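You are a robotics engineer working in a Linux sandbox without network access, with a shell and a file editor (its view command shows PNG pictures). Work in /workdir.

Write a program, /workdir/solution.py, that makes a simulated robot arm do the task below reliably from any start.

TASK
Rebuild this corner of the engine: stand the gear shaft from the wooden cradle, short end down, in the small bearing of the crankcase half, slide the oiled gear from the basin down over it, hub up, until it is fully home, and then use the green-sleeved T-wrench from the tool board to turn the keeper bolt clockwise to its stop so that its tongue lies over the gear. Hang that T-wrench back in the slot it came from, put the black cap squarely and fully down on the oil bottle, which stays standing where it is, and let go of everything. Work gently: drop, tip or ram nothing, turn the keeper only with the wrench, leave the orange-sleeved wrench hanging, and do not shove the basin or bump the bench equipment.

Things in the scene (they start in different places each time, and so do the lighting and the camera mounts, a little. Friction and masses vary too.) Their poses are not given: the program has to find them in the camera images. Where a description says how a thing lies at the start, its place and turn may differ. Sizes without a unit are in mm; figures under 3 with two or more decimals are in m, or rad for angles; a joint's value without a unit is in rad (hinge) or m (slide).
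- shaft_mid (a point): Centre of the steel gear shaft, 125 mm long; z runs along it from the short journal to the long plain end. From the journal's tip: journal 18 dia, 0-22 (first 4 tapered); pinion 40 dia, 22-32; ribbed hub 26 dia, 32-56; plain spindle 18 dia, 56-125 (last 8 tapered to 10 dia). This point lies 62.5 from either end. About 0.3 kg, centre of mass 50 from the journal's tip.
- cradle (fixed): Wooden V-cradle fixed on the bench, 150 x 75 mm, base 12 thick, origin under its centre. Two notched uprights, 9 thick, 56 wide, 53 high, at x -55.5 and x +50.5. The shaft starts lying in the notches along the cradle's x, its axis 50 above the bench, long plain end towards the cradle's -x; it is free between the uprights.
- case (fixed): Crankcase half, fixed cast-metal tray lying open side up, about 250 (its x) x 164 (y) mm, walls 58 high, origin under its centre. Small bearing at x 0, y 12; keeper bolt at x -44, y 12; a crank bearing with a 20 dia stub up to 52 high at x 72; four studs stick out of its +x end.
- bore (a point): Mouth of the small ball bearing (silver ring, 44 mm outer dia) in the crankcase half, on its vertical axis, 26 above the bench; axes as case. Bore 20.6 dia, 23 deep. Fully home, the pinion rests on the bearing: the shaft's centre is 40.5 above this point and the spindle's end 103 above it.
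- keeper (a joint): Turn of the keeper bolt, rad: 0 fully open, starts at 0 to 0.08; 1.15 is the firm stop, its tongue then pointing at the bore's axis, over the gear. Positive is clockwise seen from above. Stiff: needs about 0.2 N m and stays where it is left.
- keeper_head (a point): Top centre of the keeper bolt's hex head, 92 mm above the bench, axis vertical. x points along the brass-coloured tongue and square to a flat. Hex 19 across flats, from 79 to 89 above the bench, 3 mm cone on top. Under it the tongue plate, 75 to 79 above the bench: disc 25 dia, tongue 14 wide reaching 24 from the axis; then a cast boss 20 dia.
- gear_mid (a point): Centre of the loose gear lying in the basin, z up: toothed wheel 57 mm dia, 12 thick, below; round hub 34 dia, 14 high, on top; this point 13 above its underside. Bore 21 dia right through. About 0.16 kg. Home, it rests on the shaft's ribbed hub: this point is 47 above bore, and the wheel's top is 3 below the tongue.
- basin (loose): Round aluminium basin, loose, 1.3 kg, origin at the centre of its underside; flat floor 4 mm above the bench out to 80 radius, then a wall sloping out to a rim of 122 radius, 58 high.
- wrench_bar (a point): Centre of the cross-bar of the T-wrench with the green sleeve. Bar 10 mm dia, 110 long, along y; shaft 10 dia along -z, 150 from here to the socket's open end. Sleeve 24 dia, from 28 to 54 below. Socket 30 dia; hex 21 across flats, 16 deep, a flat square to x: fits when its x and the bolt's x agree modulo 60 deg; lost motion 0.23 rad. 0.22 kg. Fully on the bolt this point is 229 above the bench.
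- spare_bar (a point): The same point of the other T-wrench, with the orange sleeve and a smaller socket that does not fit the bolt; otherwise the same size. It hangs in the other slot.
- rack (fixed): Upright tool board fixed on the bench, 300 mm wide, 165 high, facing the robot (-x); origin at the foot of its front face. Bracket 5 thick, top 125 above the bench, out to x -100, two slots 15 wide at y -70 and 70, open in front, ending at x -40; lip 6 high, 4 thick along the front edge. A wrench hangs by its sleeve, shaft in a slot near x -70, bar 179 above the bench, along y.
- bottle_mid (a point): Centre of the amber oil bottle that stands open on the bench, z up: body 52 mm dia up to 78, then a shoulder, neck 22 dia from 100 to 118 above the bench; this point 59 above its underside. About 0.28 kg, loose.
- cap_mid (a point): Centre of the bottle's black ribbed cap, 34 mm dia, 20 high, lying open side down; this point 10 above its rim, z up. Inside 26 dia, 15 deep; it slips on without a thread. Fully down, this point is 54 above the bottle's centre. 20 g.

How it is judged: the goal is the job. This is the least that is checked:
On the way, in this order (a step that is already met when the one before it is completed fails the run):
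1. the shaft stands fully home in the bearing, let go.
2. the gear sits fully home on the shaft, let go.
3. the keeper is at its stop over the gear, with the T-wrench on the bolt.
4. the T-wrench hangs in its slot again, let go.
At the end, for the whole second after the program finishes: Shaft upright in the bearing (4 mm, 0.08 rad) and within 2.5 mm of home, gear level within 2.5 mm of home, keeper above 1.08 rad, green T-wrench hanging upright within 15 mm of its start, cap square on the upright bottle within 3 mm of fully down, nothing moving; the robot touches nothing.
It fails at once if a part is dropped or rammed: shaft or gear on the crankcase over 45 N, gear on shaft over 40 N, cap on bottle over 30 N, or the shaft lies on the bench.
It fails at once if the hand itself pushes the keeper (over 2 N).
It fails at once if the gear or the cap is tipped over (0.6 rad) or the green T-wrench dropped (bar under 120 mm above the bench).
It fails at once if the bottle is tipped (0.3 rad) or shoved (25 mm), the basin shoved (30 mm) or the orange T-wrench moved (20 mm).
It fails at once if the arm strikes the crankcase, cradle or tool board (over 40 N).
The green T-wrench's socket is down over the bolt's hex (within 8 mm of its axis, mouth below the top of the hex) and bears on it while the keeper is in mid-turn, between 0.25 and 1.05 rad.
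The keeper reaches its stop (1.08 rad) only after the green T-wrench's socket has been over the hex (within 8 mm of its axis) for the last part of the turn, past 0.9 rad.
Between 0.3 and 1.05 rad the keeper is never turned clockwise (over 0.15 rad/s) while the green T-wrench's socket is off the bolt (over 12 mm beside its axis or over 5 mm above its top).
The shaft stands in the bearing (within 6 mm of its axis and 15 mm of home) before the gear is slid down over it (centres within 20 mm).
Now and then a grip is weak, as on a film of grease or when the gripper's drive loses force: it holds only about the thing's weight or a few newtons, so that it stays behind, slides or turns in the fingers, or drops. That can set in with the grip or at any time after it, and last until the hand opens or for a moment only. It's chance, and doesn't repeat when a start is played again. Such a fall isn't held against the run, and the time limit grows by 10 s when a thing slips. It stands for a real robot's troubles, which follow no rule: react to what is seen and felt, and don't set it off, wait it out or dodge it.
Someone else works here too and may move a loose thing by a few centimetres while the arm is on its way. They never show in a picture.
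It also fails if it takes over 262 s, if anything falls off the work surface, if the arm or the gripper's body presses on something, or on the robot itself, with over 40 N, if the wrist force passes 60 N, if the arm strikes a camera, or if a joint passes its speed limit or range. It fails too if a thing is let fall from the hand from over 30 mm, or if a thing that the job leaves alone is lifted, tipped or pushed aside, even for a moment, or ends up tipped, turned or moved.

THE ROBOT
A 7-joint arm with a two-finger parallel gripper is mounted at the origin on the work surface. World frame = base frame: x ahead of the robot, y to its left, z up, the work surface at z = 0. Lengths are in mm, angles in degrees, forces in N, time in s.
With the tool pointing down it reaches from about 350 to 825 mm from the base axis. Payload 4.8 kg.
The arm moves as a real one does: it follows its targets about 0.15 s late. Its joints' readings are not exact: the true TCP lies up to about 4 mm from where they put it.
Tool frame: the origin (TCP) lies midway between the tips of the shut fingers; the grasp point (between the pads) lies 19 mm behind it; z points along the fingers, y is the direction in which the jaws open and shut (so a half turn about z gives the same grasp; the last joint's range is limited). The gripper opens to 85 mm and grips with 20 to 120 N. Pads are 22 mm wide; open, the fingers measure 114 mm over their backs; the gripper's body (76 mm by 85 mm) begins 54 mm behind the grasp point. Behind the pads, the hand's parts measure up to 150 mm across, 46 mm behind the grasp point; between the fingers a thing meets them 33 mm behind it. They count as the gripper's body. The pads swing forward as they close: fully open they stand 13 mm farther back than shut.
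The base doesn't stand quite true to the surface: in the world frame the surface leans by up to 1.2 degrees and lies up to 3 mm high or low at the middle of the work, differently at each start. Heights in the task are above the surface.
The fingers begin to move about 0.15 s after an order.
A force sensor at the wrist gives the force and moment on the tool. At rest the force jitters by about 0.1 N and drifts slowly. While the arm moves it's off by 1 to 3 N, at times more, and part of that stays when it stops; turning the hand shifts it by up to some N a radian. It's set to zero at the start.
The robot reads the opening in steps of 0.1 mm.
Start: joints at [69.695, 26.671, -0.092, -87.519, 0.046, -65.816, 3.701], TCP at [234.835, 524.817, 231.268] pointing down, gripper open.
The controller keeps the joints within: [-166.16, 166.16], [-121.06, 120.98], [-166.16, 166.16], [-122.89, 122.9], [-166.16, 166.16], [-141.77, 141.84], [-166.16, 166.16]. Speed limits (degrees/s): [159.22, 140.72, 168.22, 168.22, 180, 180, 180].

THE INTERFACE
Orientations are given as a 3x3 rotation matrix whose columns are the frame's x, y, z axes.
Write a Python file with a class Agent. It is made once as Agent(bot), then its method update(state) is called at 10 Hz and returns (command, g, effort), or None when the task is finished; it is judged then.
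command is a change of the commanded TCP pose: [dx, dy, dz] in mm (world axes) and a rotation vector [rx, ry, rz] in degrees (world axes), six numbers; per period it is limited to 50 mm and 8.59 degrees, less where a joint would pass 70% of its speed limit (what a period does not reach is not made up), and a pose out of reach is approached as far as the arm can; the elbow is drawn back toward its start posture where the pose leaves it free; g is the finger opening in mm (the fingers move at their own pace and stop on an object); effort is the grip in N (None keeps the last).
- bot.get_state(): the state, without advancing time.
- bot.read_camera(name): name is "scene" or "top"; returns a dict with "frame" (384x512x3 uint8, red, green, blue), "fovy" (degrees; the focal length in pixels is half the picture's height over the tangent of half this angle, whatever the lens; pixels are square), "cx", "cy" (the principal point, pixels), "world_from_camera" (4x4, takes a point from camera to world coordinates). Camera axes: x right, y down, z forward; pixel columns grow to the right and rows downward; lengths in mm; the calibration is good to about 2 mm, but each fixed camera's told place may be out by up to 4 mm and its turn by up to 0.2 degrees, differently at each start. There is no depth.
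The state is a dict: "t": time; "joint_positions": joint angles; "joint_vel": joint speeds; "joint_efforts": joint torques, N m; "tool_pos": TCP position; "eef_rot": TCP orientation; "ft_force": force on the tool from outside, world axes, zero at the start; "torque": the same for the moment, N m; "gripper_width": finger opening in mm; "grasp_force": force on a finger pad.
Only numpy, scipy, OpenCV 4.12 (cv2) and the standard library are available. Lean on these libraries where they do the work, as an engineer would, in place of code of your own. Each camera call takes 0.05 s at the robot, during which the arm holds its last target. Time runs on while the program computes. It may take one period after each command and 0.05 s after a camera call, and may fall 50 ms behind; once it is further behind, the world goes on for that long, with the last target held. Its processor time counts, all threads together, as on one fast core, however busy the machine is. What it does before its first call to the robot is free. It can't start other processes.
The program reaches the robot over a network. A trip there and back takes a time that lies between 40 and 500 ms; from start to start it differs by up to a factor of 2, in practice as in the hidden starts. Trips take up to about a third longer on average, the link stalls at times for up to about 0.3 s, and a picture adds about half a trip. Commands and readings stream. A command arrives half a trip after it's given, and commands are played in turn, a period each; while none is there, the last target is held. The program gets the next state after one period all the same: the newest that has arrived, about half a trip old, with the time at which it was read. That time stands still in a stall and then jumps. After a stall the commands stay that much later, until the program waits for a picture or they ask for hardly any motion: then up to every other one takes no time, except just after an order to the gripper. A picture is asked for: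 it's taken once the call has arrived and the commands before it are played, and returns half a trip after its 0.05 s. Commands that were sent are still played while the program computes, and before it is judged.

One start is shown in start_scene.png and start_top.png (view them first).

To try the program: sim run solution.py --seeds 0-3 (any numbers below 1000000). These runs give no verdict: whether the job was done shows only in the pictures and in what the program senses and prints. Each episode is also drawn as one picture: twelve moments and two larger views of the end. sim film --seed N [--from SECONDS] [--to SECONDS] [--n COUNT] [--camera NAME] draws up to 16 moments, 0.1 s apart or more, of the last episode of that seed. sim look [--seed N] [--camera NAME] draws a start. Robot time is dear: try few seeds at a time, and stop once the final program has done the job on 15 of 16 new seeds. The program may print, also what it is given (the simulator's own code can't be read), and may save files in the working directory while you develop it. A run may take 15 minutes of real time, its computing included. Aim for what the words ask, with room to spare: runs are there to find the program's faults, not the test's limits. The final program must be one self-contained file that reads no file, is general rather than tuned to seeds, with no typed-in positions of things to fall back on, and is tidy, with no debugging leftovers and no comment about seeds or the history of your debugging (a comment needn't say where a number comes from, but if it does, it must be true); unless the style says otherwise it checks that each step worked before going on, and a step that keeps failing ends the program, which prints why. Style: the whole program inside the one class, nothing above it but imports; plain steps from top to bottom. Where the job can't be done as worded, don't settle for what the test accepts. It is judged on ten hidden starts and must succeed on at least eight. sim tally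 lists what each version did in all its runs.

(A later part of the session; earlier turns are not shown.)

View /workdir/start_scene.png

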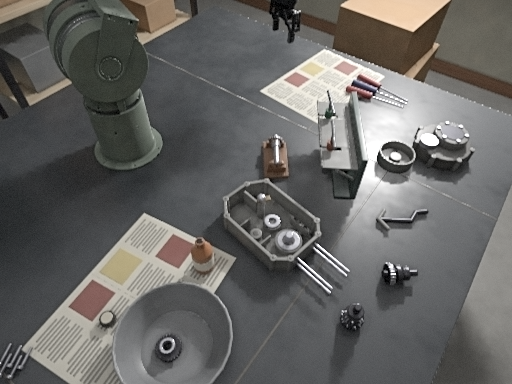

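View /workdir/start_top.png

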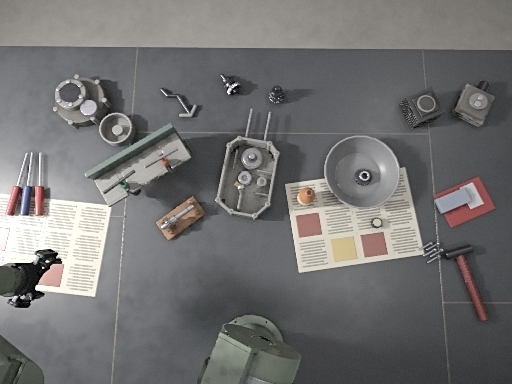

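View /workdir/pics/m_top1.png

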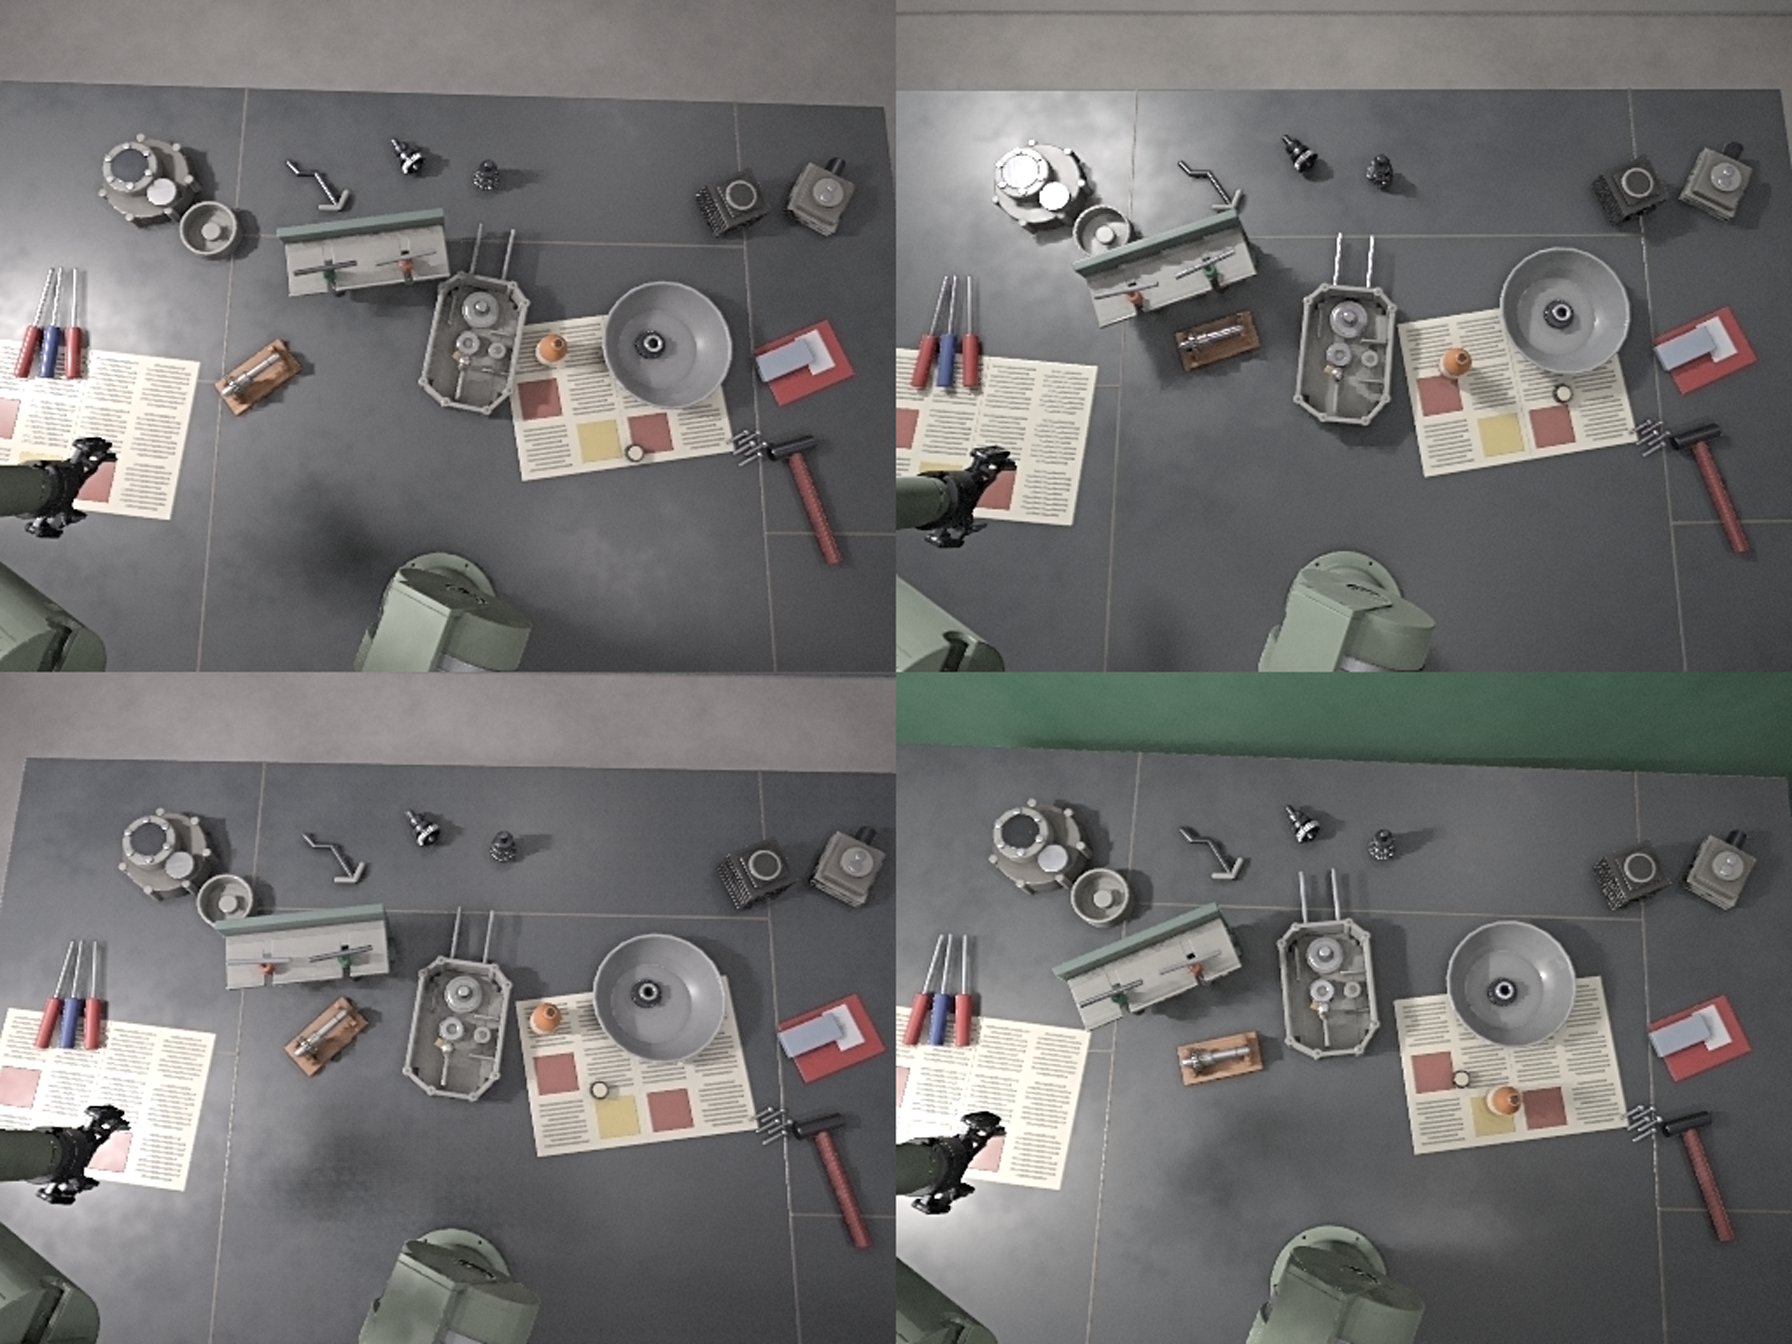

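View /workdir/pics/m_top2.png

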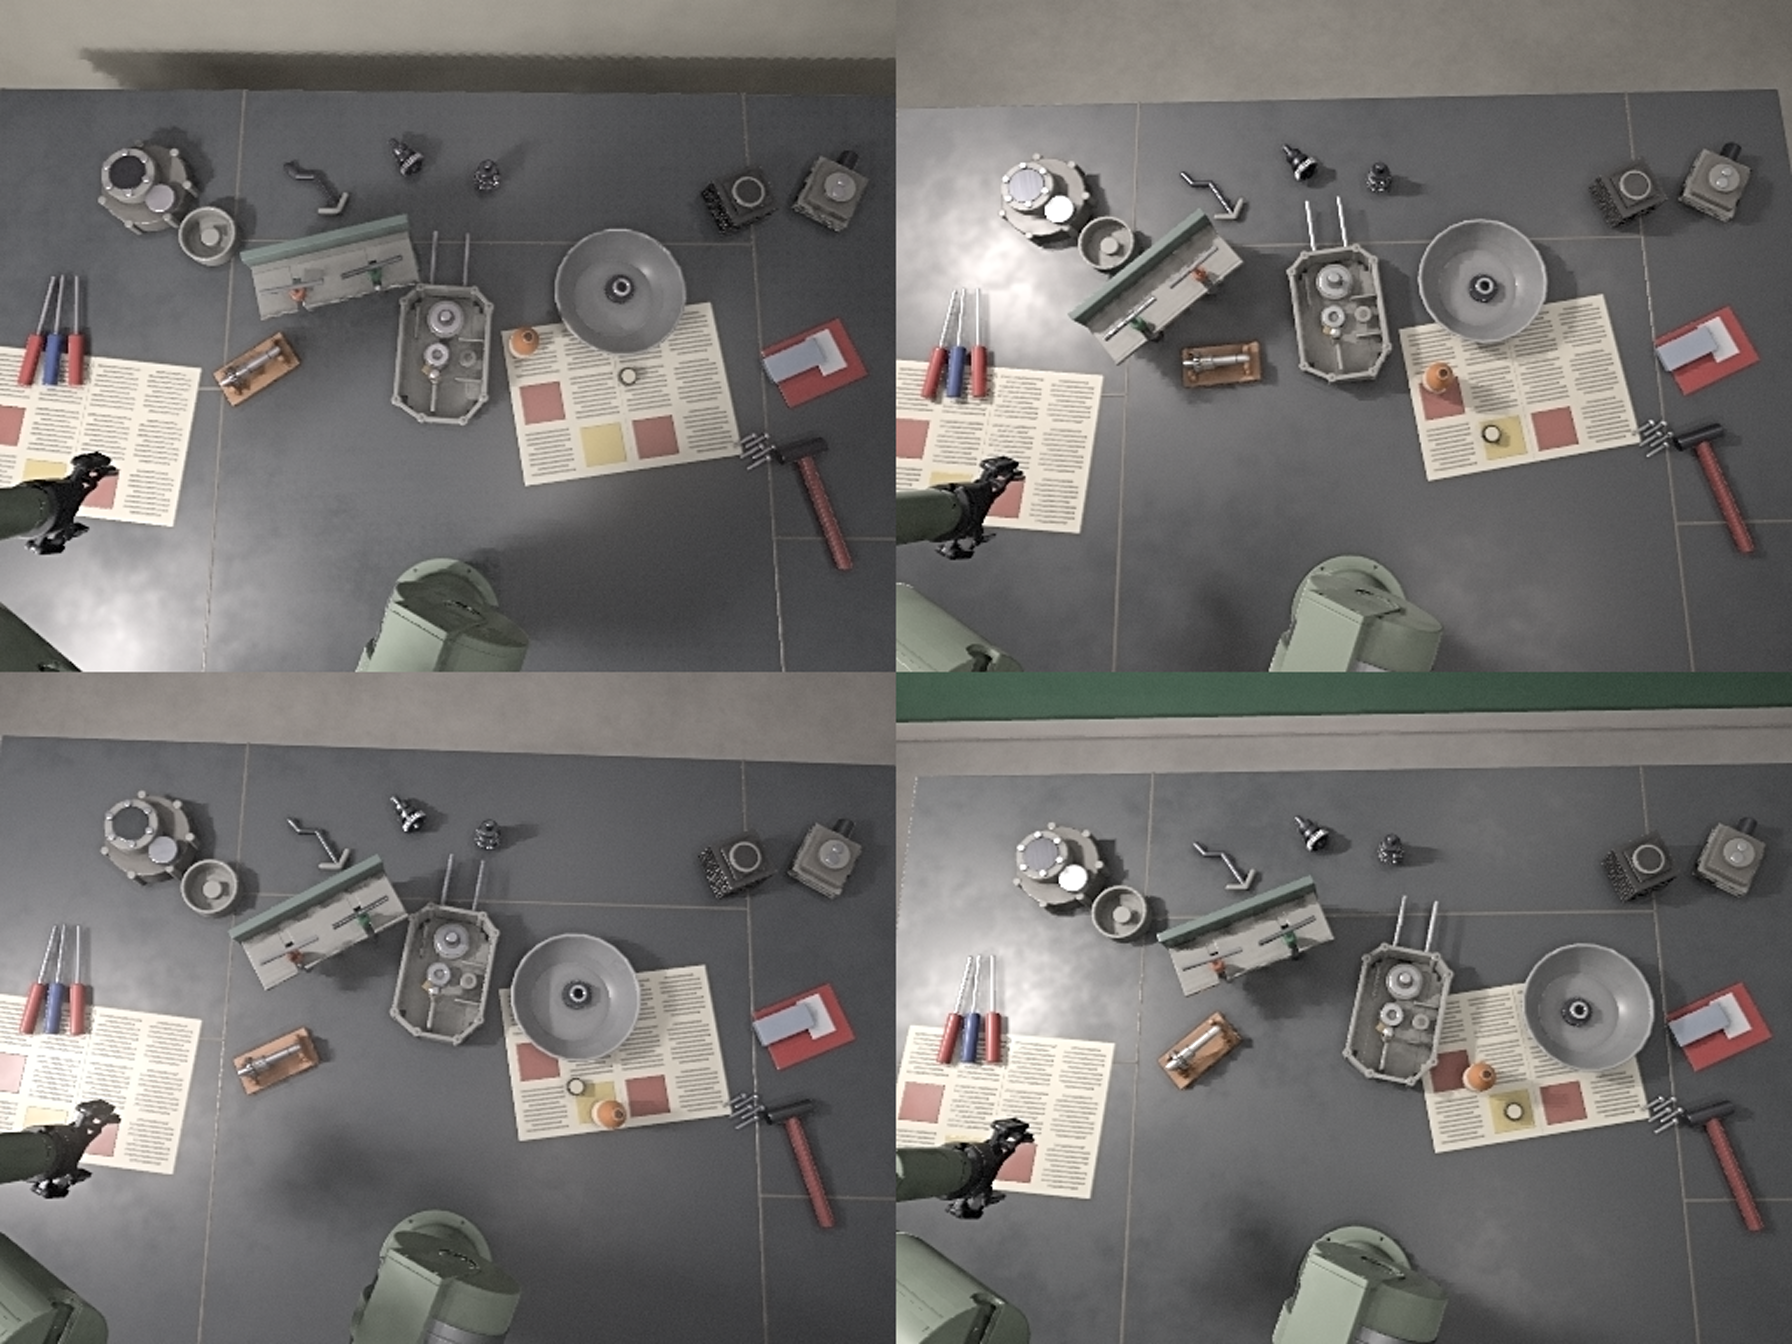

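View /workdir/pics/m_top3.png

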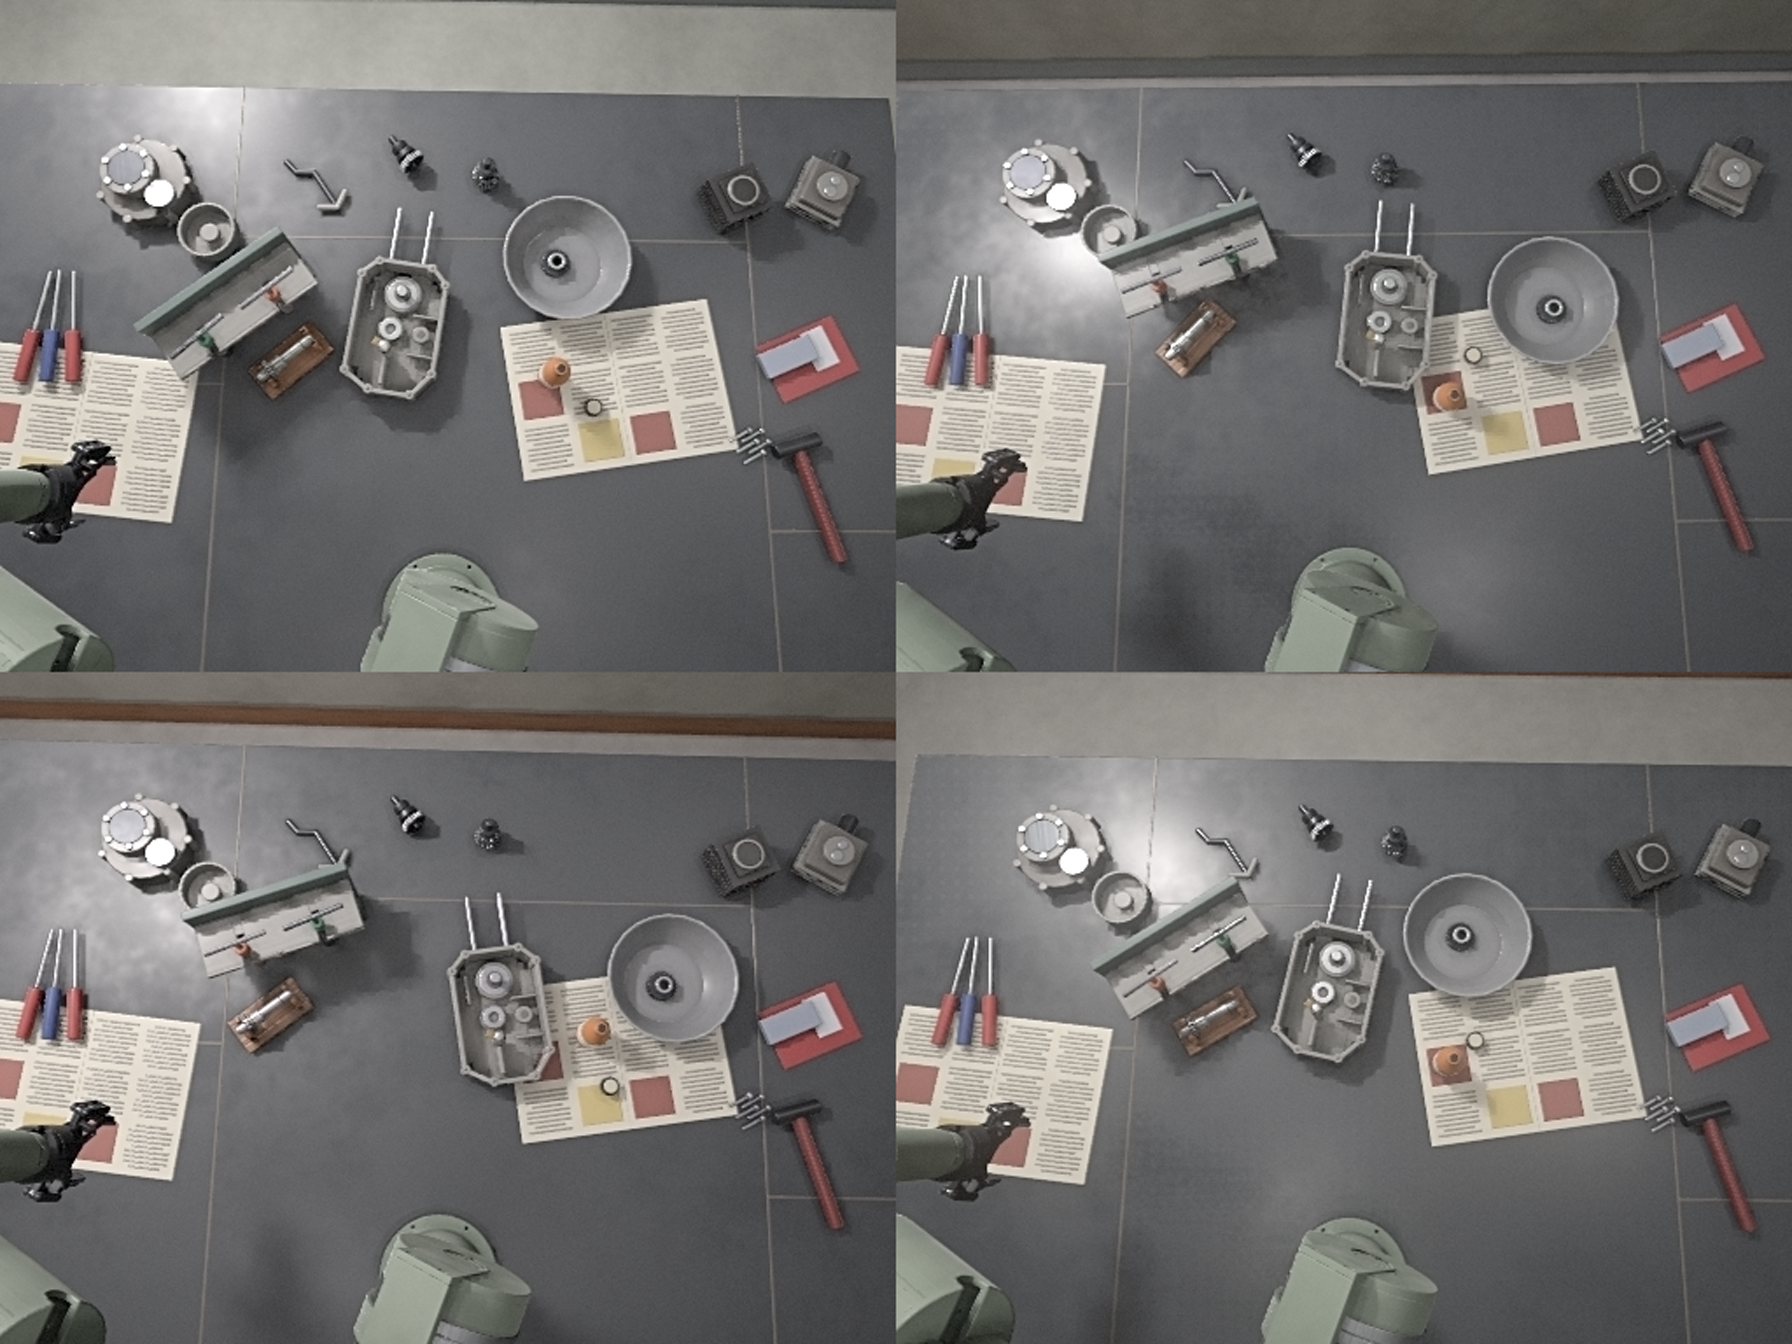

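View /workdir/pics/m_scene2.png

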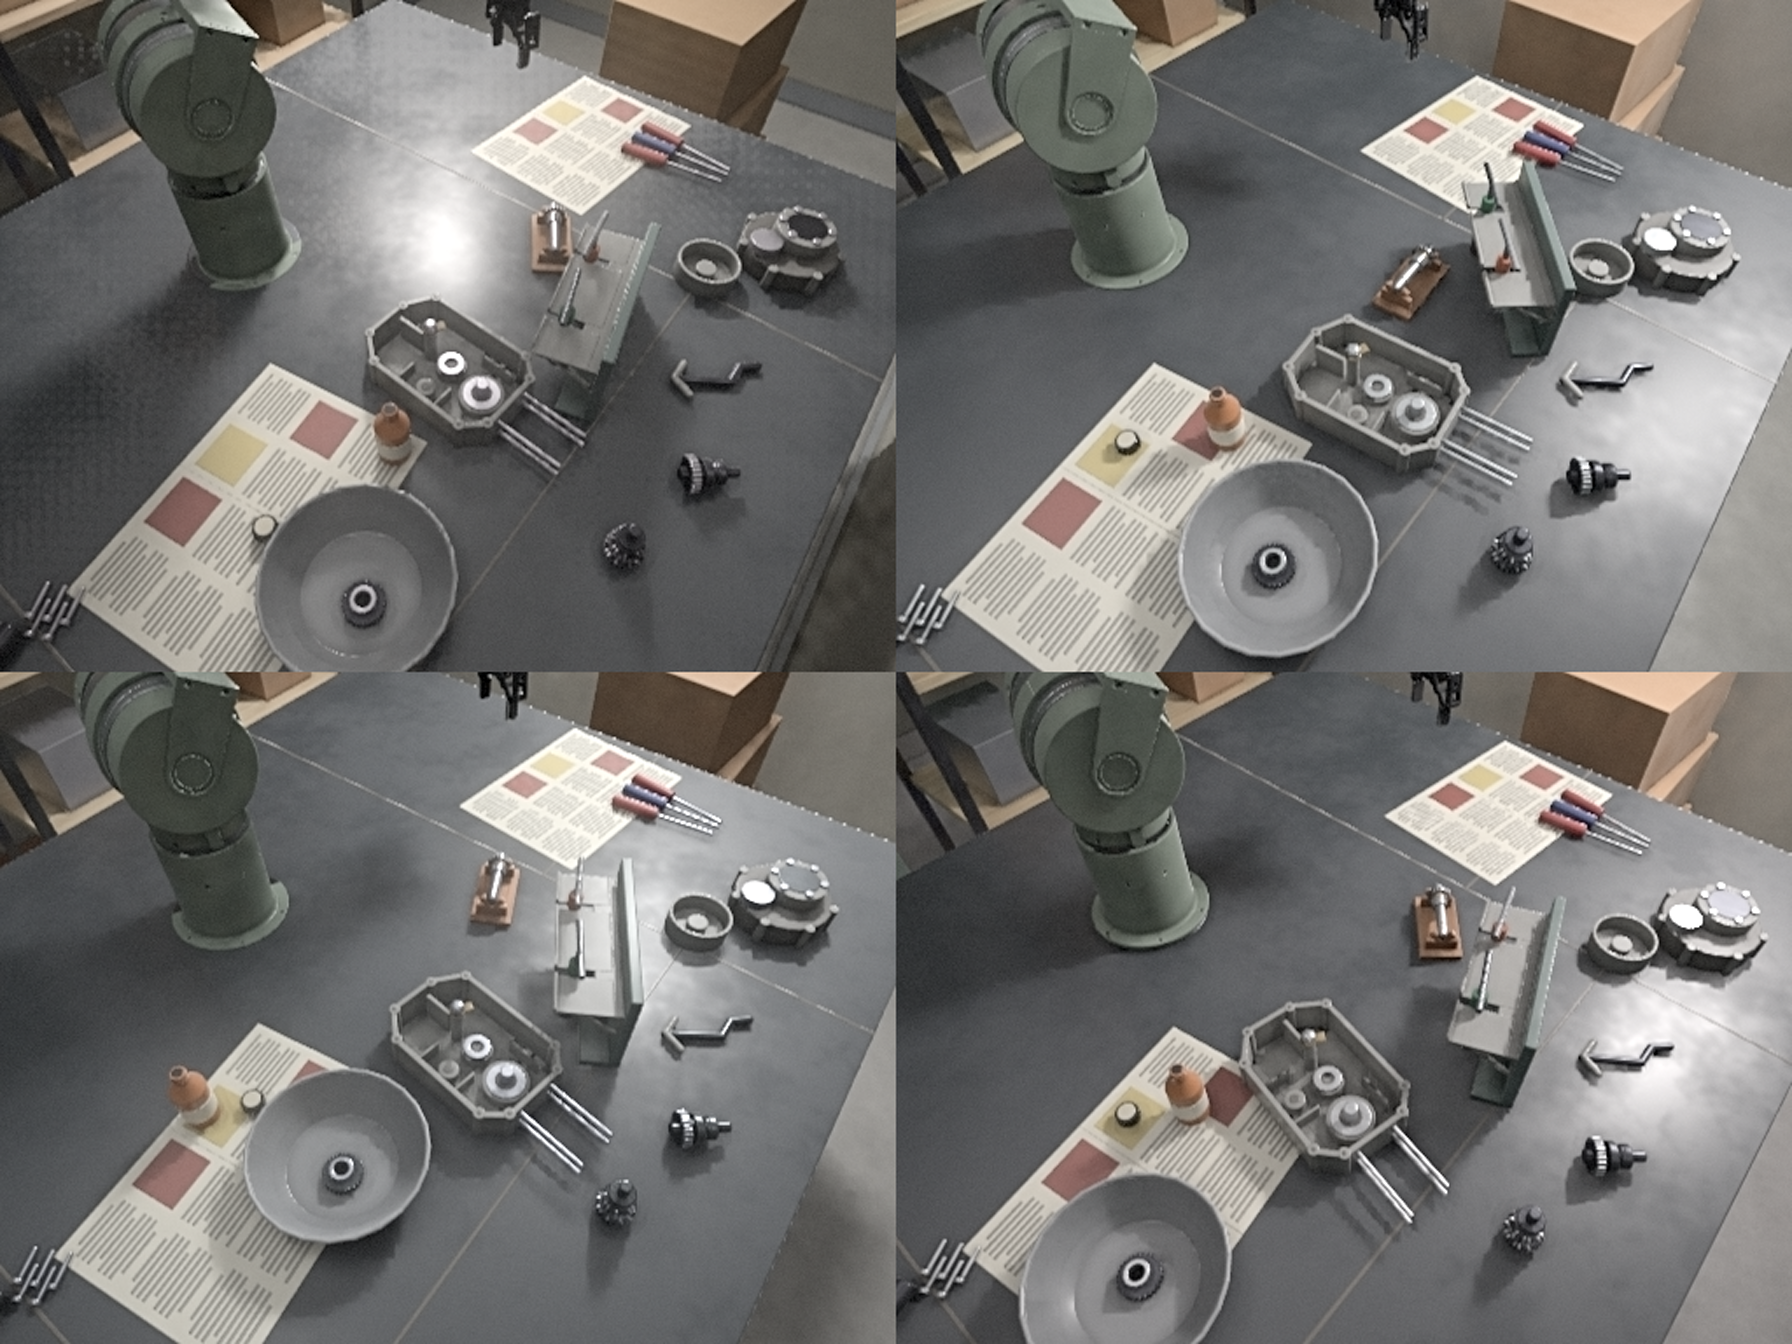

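```bash
cd /workdir; cat > u.py <<'E'
import pickle,cv2,numpy as np
def load(k): return pickle.load(open(f'/workdir/data/s{k}.pkl','rb'))
def proj(c,P):
    T=np.linalg.inv(c['world_from_camera']);q=np.asarray(P,float)@T[:3,:3].T+T[:3,3]
    f=192/np.tan(np.radians(c['fovy'])/2)
    return q[...,:2]/q[...,2:]*f+[c['cx'],c['cy']]
def back(c,uv,z):
    f=192/np.tan(np.radians(c['fovy'])/2);T=c['world_from_camera']
    d=T[:3,:3]@[(uv[0]-c['cx'])/f,(uv[1]-c['cy'])/f,1];return T[:3,3]+d*(z-T[2,3])/d[2]
def crop(im,x0,y0,x1,y1,s): return cv2.resize(im[y0:y1,x0:x1,::-1],None,fx=s,fy=s,interpolation=cv2.INTER_CUBIC)
E
python3 -c "
from u import *
d=load(0)
f=lambda n:np.mean([c['frame'] for c in d[n]],0).astype(np.uint8)
cv2.imwrite('pics/a.png',crop(f('top'),85,110,420,275,5.5))
cv2.imwrite('pics/b.png',crop(f('scene'),90,80,390,380,5))
for n in ('top','scene'):
  a,b=[c['frame'].astype(float) for c in d[n][:2]];print((a-b).std()/1.41,(a-b).mean())
  print(np.abs(d[n][0]['world_from_camera']-d[n][1]['world_from_camera']).max())
for k in range(16):
  d=load(k);print([(round(d[n][0]['fovy'],1),round(d[n][0]['cx'],1),round(d[n][0]['cy'],1),d[n][0]['world_from_camera'][:3,3].round()) for n in ('top','scene')],d['st']['tool_pos'].round(1))
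"
```

View /workdir/pics/a.png

View /workdir/pics/b.png

```text
1.5700744663096826 0.008063422309027778
0.0
2.0406466033363153 -0.0031110975477430555
0.0
[(54.7, 261.7, 190.5, array([ 290.,  -36., 1249.])), (54.5, 255.3, 191.0, array([ 855., -472.,  882.]))] [234.6 524.4 230.6]
[(54.7, 261.7, 190.5, array([ 296.,  -11., 1273.])), (54.5, 255.3, 191.0, array([ 871., -483.,  842.]))] [234.6 524.4 230.6]
[(54.7, 261.7, 190.5, array([ 273.,  -19., 1267.])), (54.5, 255.3, 191.0, array([ 856., -479.,  876.]))] [234.6 524.4 230.6]
[(54.7, 261.7, 190.5, array([ 291.,  -21., 1279.])), (54.5, 255.3, 191.0, array([ 882., -445.,  871.]))] [234.6 524.4 230.6]
[(54.7, 261.7, 190.5, array([ 280.,  -12., 1271.])), (54.5, 255.3, 191.0, array([ 872., -470.,  867.]))] [234.6 524.5 230.6]
[(54.7, 261.7, 190.5, array([ 284.,  -22., 1260.])), (54.5, 255.3, 191.0, array([ 861., -491.,  862.]))] [234.6 524.4 230.6]
[(54.7, 261.7, 190.5, array([ 260.,  -41., 1252.])), (54.5, 255.3, 191.0, array([ 842., -495.,  844.]))] [234.6 524.4 230.6]
[(54.7, 261.7, 190.5, array([ 315.,   -0., 1264.])), (54.5, 255.3, 191.0, array([ 893., -463.,  844.]))] [234.6 524.4 230.6]
[(54.7, 261.7, 190.5, array([ 330.,  -31., 1266.])), (54.5, 255.3, 191.0, array([ 869., -473.,  873.]))] [234.6 524.4 230.6]
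[(54.7, 261.7, 190.5, array([ 300.,   -5., 1275.])), (54.5, 255.3, 191.0, array([ 875., -450.,  856.]))] [234.6 524.5 230.6]
[(54.7, 261.7, 190.5, array([ 328.,  -30., 1283.])), (54.5, 255.3, 191.0, array([ 870., -466.,  862.]))] [234.6 524.4 230.6]
[(54.7, 261.7, 190.5, array([ 272.,  -12., 1274.])), (54.5, 255.3, 191.0, array([ 843., -441.,  874.]))] [234.6 524.4 230.6]
[(54.7, 261.7, 190.5, array([ 278.,    6., 1261.])), (54.5, 255.3, 191.0, array([ 850., -450.,  892.]))] [234.6 524.4 230.6]
[(54.7, 261.7, 190.5, array([ 323.,  -23., 1276.])), (54.5, 255.3, 191.0, array([ 890., -468.,  868.]))] [234.6 524.4 230.6]
[(54.7, 261.7, 190.5, array([ 294.,   -5., 1264.])), (54.5, 255.3, 191.0, array([ 866., -468.,  872.]))] [234.6 524.4 230.6]
[(54.7, 261.7, 190.5, array([ 276.,  -27., 1270.])), (54.5, 255.3, 191.0, array([ 855., -500.,  850.]))] [234.6 524.4 230.6]
```

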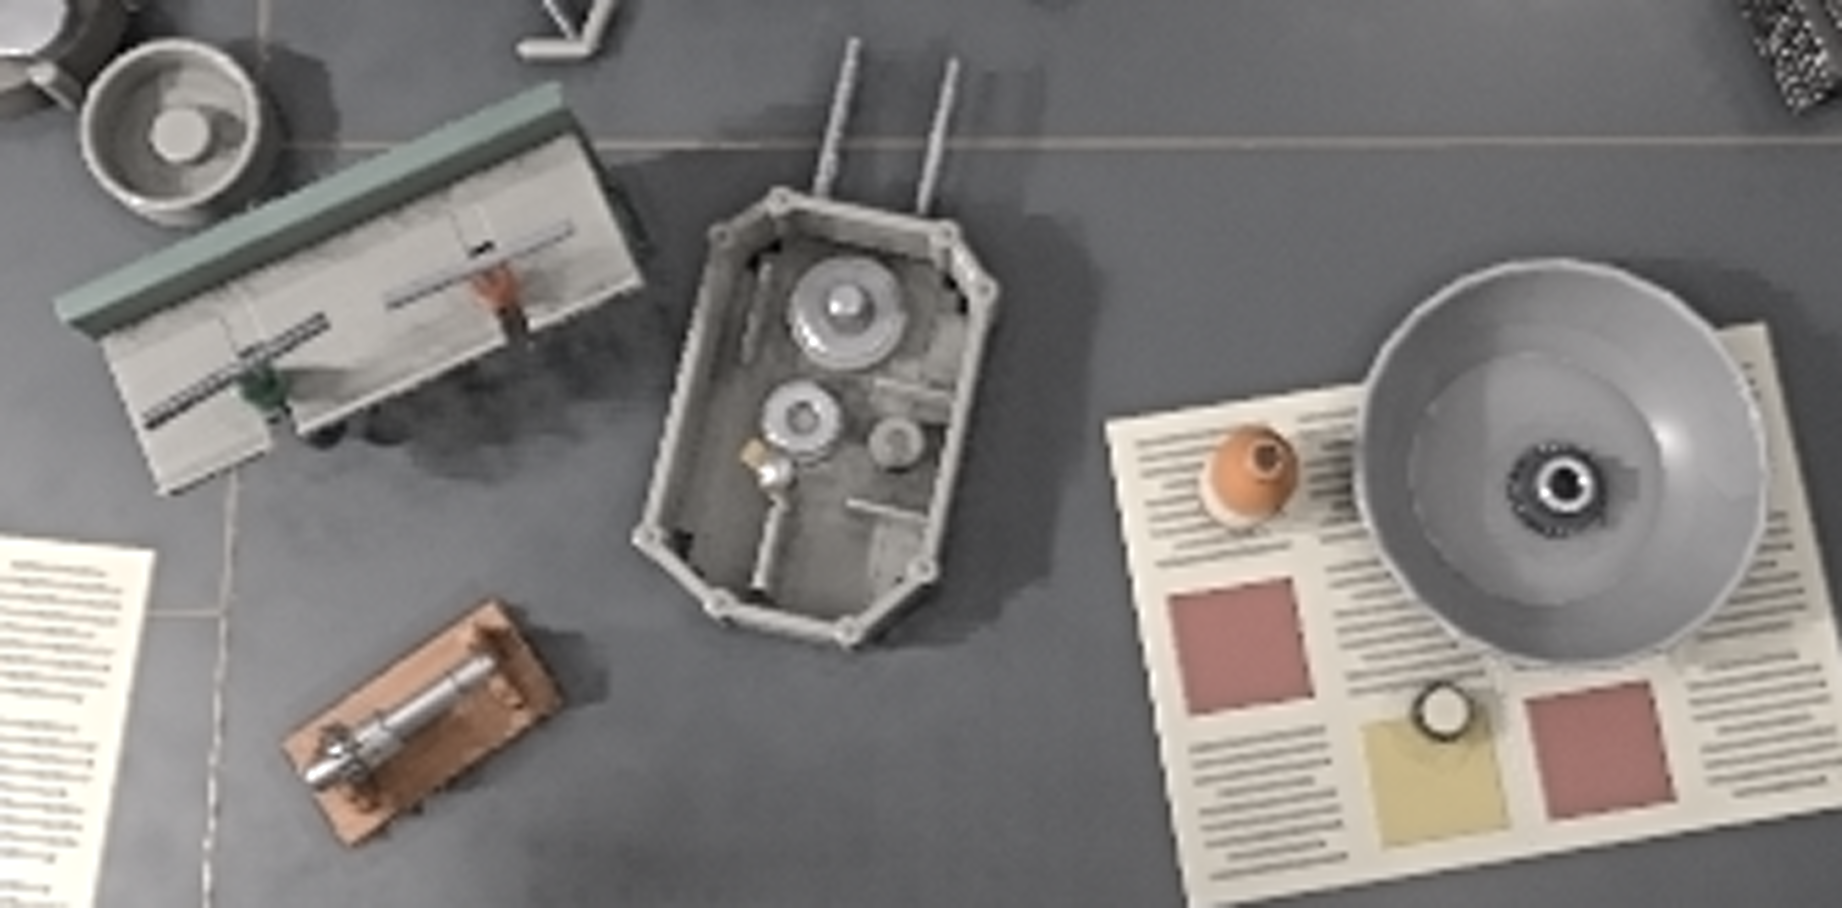

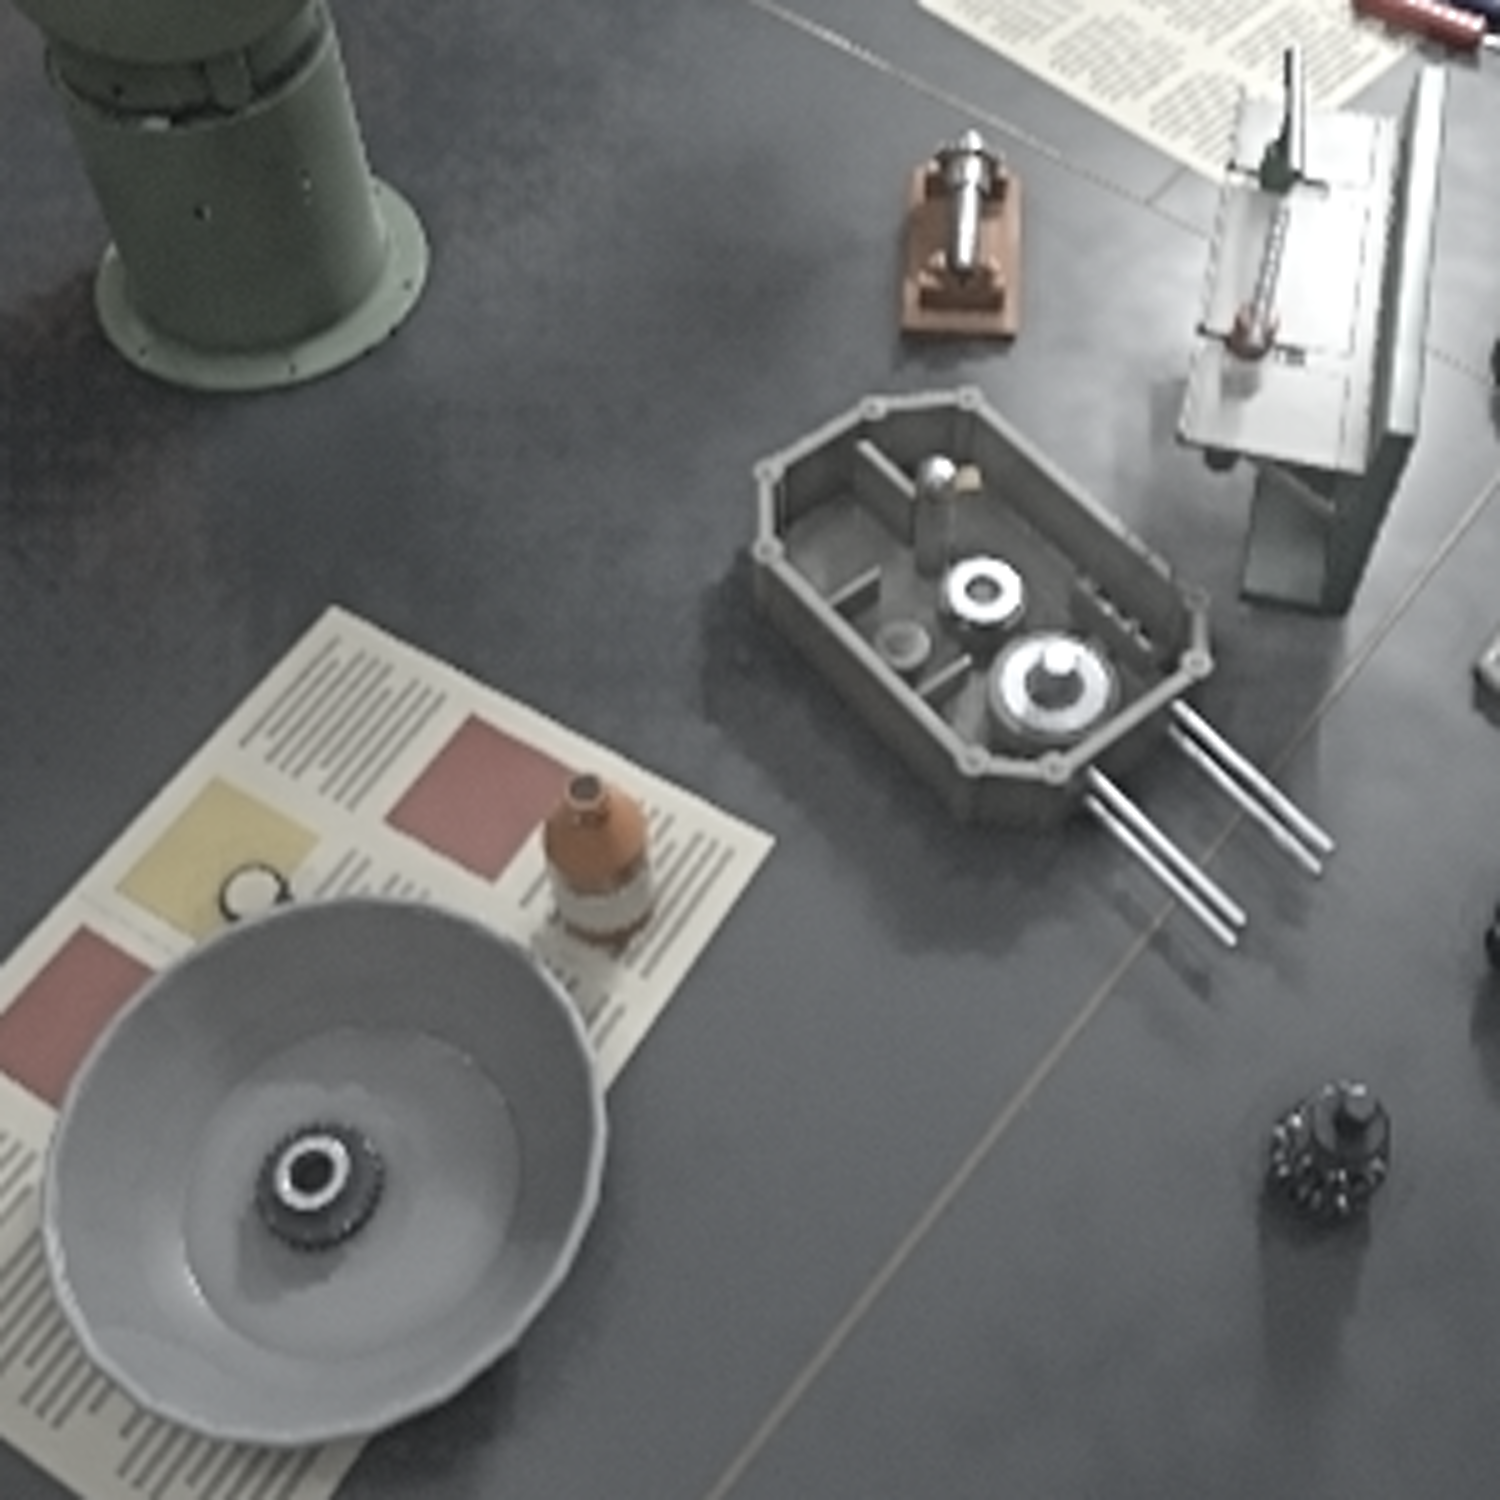

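```bash
cd /workdir; cat > dist.py <<'E'
from u import *
from scipy.ndimage import gaussian_filter1d as g1
for k in (0,4,5,8,10):
    im=np.mean([c['frame'] for c in load(k)['top']],(0,3))
    xs=np.arange(10,480,10);ys=[]
    for x in xs:
        p=g1(im[25:70,x-4:x+5].mean(1),1,order=1);i=np.argmax(abs(p[2:-2]))+2;a,b,c=abs(p[i-1:i+2]);ys.append(25+i+.5*(a-c)/(a-2*b+c))
    ys=np.array(ys);c=np.polyfit((xs-256)/256,ys,2);r=ys-np.polyval(c,(xs-256)/256);m=abs(r)<1.5*r.std()+.1
    c=np.polyfit((xs[m]-256)/256,ys[m],2);print(k,c.round(2),(ys-np.polyval(c,(xs-256)/256))[m].std())
E
python3 dist.py
cat > e1.py <<'E'
import numpy as np, pickle
from scipy.spatial.transform import Rotation as Ro
def down(h): 
    return Ro.from_euler('z',h,degrees=True)*Ro.from_euler('x',180,degrees=True)
class Agent:
    def __init__(s,bot):
        s.bot=bot;s.gen=None;s.log=[];s.pics=[];s.g=85;s.tag=''
    def update(s,st):
        s.st=st
        if s.gen is None:
            s.p=st['tool_pos'].copy();s.R=Ro.from_matrix(st['eef_rot']);s.gen=s.run()
        try: c=next(s.gen)
        except StopIteration:
            pickle.dump((s.log,s.pics),open('/workdir/data/e1.pkl','wb'));return None
        s.log.append(dict(st,p=s.p.copy(),R=s.R.as_matrix(),tag=s.tag,g=s.g))
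        return c,s.g,40
    def step(s,p,R):
        c=np.r_[p-s.p,(R*s.R.inv()).as_rotvec(degrees=True)];s.p=np.array(p,float);s.R=R;return c
    def move(s,p,R=None,v=250,w=50):
        R=s.R if R is None else R;p=np.array(p,float);p0,R0=s.p,s.R;rv=(R*R0.inv()).as_rotvec()
        n=int(10*1.5*max(np.linalg.norm(p-p0)/v,np.degrees(np.linalg.norm(rv))/w))+2
        for i in range(1,n+1):
            u=i/n;u=u*u*(3-2*u);yield s.step(p0+u*(p-p0),Ro.from_rotvec(rv*u)*R0)
    def wait(s,n):
        for i in range(n): yield np.zeros(6)
    def pic(s):
        yield from s.wait(8)
        s.pics.append(dict(top=[s.bot.read_camera('top')],scene=[s.bot.read_camera('scene')],st=s.bot.get_state()))
    def run(s):
        s.g=0
        yield from s.move([360,200,300],down(30));yield from s.wait(10)
        yield from s.move([370,-50,200],down(0));yield from s.move([370,-50,25]);yield from s.pic()
        s.tag='touch';f0=s.st['ft_force'][2]
        while s.st['ft_force'][2]-f0<3: yield s.step(s.p+[0,0,-.3],s.R)
        yield from s.wait(12)
        while s.st['ft_force'][2]-f0<15:
            yield s.step(s.p+[0,0,-.3],s.R);yield from s.wait(7)
        s.tag='lat'
        for d in ([1,0,0],[-1,0,0],[0,1,0],[0,-1,0]):
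            for i in range(6): yield s.step(s.p+np.array(d)*.3,s.R)
            yield from s.wait(7)
        s.tag='free'
        yield from s.move(s.p+[0,0,200]);yield from s.wait(8)
        yield from s.move([520,60,170],down(0));yield from s.pic()
        yield from s.move([520,60,170],down(90));yield from s.pic()
        yield from s.move([450,-250,170],down(-30));yield from s.pic()
        yield from s.move([500,0,220],Ro.from_euler('x',55,degrees=True)*down(90));yield from s.pic()
        yield from s.move([500,0,220],Ro.from_euler('z',40,degrees=True)*s.R);yield from s.pic()
        yield from s.move([400,280,260],Ro.from_euler('z',30,degrees=True)*Ro.from_euler('x',30,degrees=True)*down(90));yield from s.pic()
E
sim run e1.py --seeds 0; ls pics
python3 -c "
from u import *
np.set_printoptions(precision=2,suppress=True,linewidth=200)
L,P=pickle.load(open('data/e1.pkl','rb'))
for i,l in enumerate(L):
  if (l['tag'] in('touch','lat') and i%2==0) or i%5==0: print(i,l['tag'],round(l['t'],2),l['p'],l['tool_pos']-l['p'],l['ft_force'],l['torque']*1000,l['gripper_width'],round(l['grasp_force'],1))
ims=[np.hstack([p[n][0]['frame'][...,::-1] for n in ('top','scene')]) for p in P]
ims.append(ims[0]*0)
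cv2.imwrite('pics/a.png',np.hstack([np.vstack(ims[:4]),np.vstack(ims[4:])]))
"
```

View /workdir/pics/a.png

```text
0 [-0.11 -0.3  50.52] 0.08993376579339335
4 [-0.08  7.51 53.18] 0.08061630015443608
5 [ 0.37 -0.68 50.77] 0.1964868799599654
8 [16.26 -5.28 29.32] 2.588387800548853
10 [ 0.    8.56 44.29] 0.06061866467476234
seed 0: stopped at 17.10 s: the force at the wrist passed 60 N (17.1 s)
  peaks (forces smoothed over 0.04 s; joint_speed as a share of its limit): {'wrist_N': 60.7, 'joint_speed': 0.18}
seed 0 drawn, picture: /workdir/pics/film_17_0.png
1 run
a.png
b.png
film_17_0.png
look_1.png
m_scene0.png
m_scene1.png
m_scene2.png
m_scene3.png
m_top0.png
m_top1.png
m_top2.png
m_top3.png
Traceback (most recent call last):
  File "<string>", line 4, in <module>
    L,P=pickle.load(open('data/e1.pkl','rb'))
                    ~~~~^^^^^^^^^^^^^^^^^^^^
FileNotFoundError: [Errno 2] No such file or directory: 'data/e1.pkl'
```

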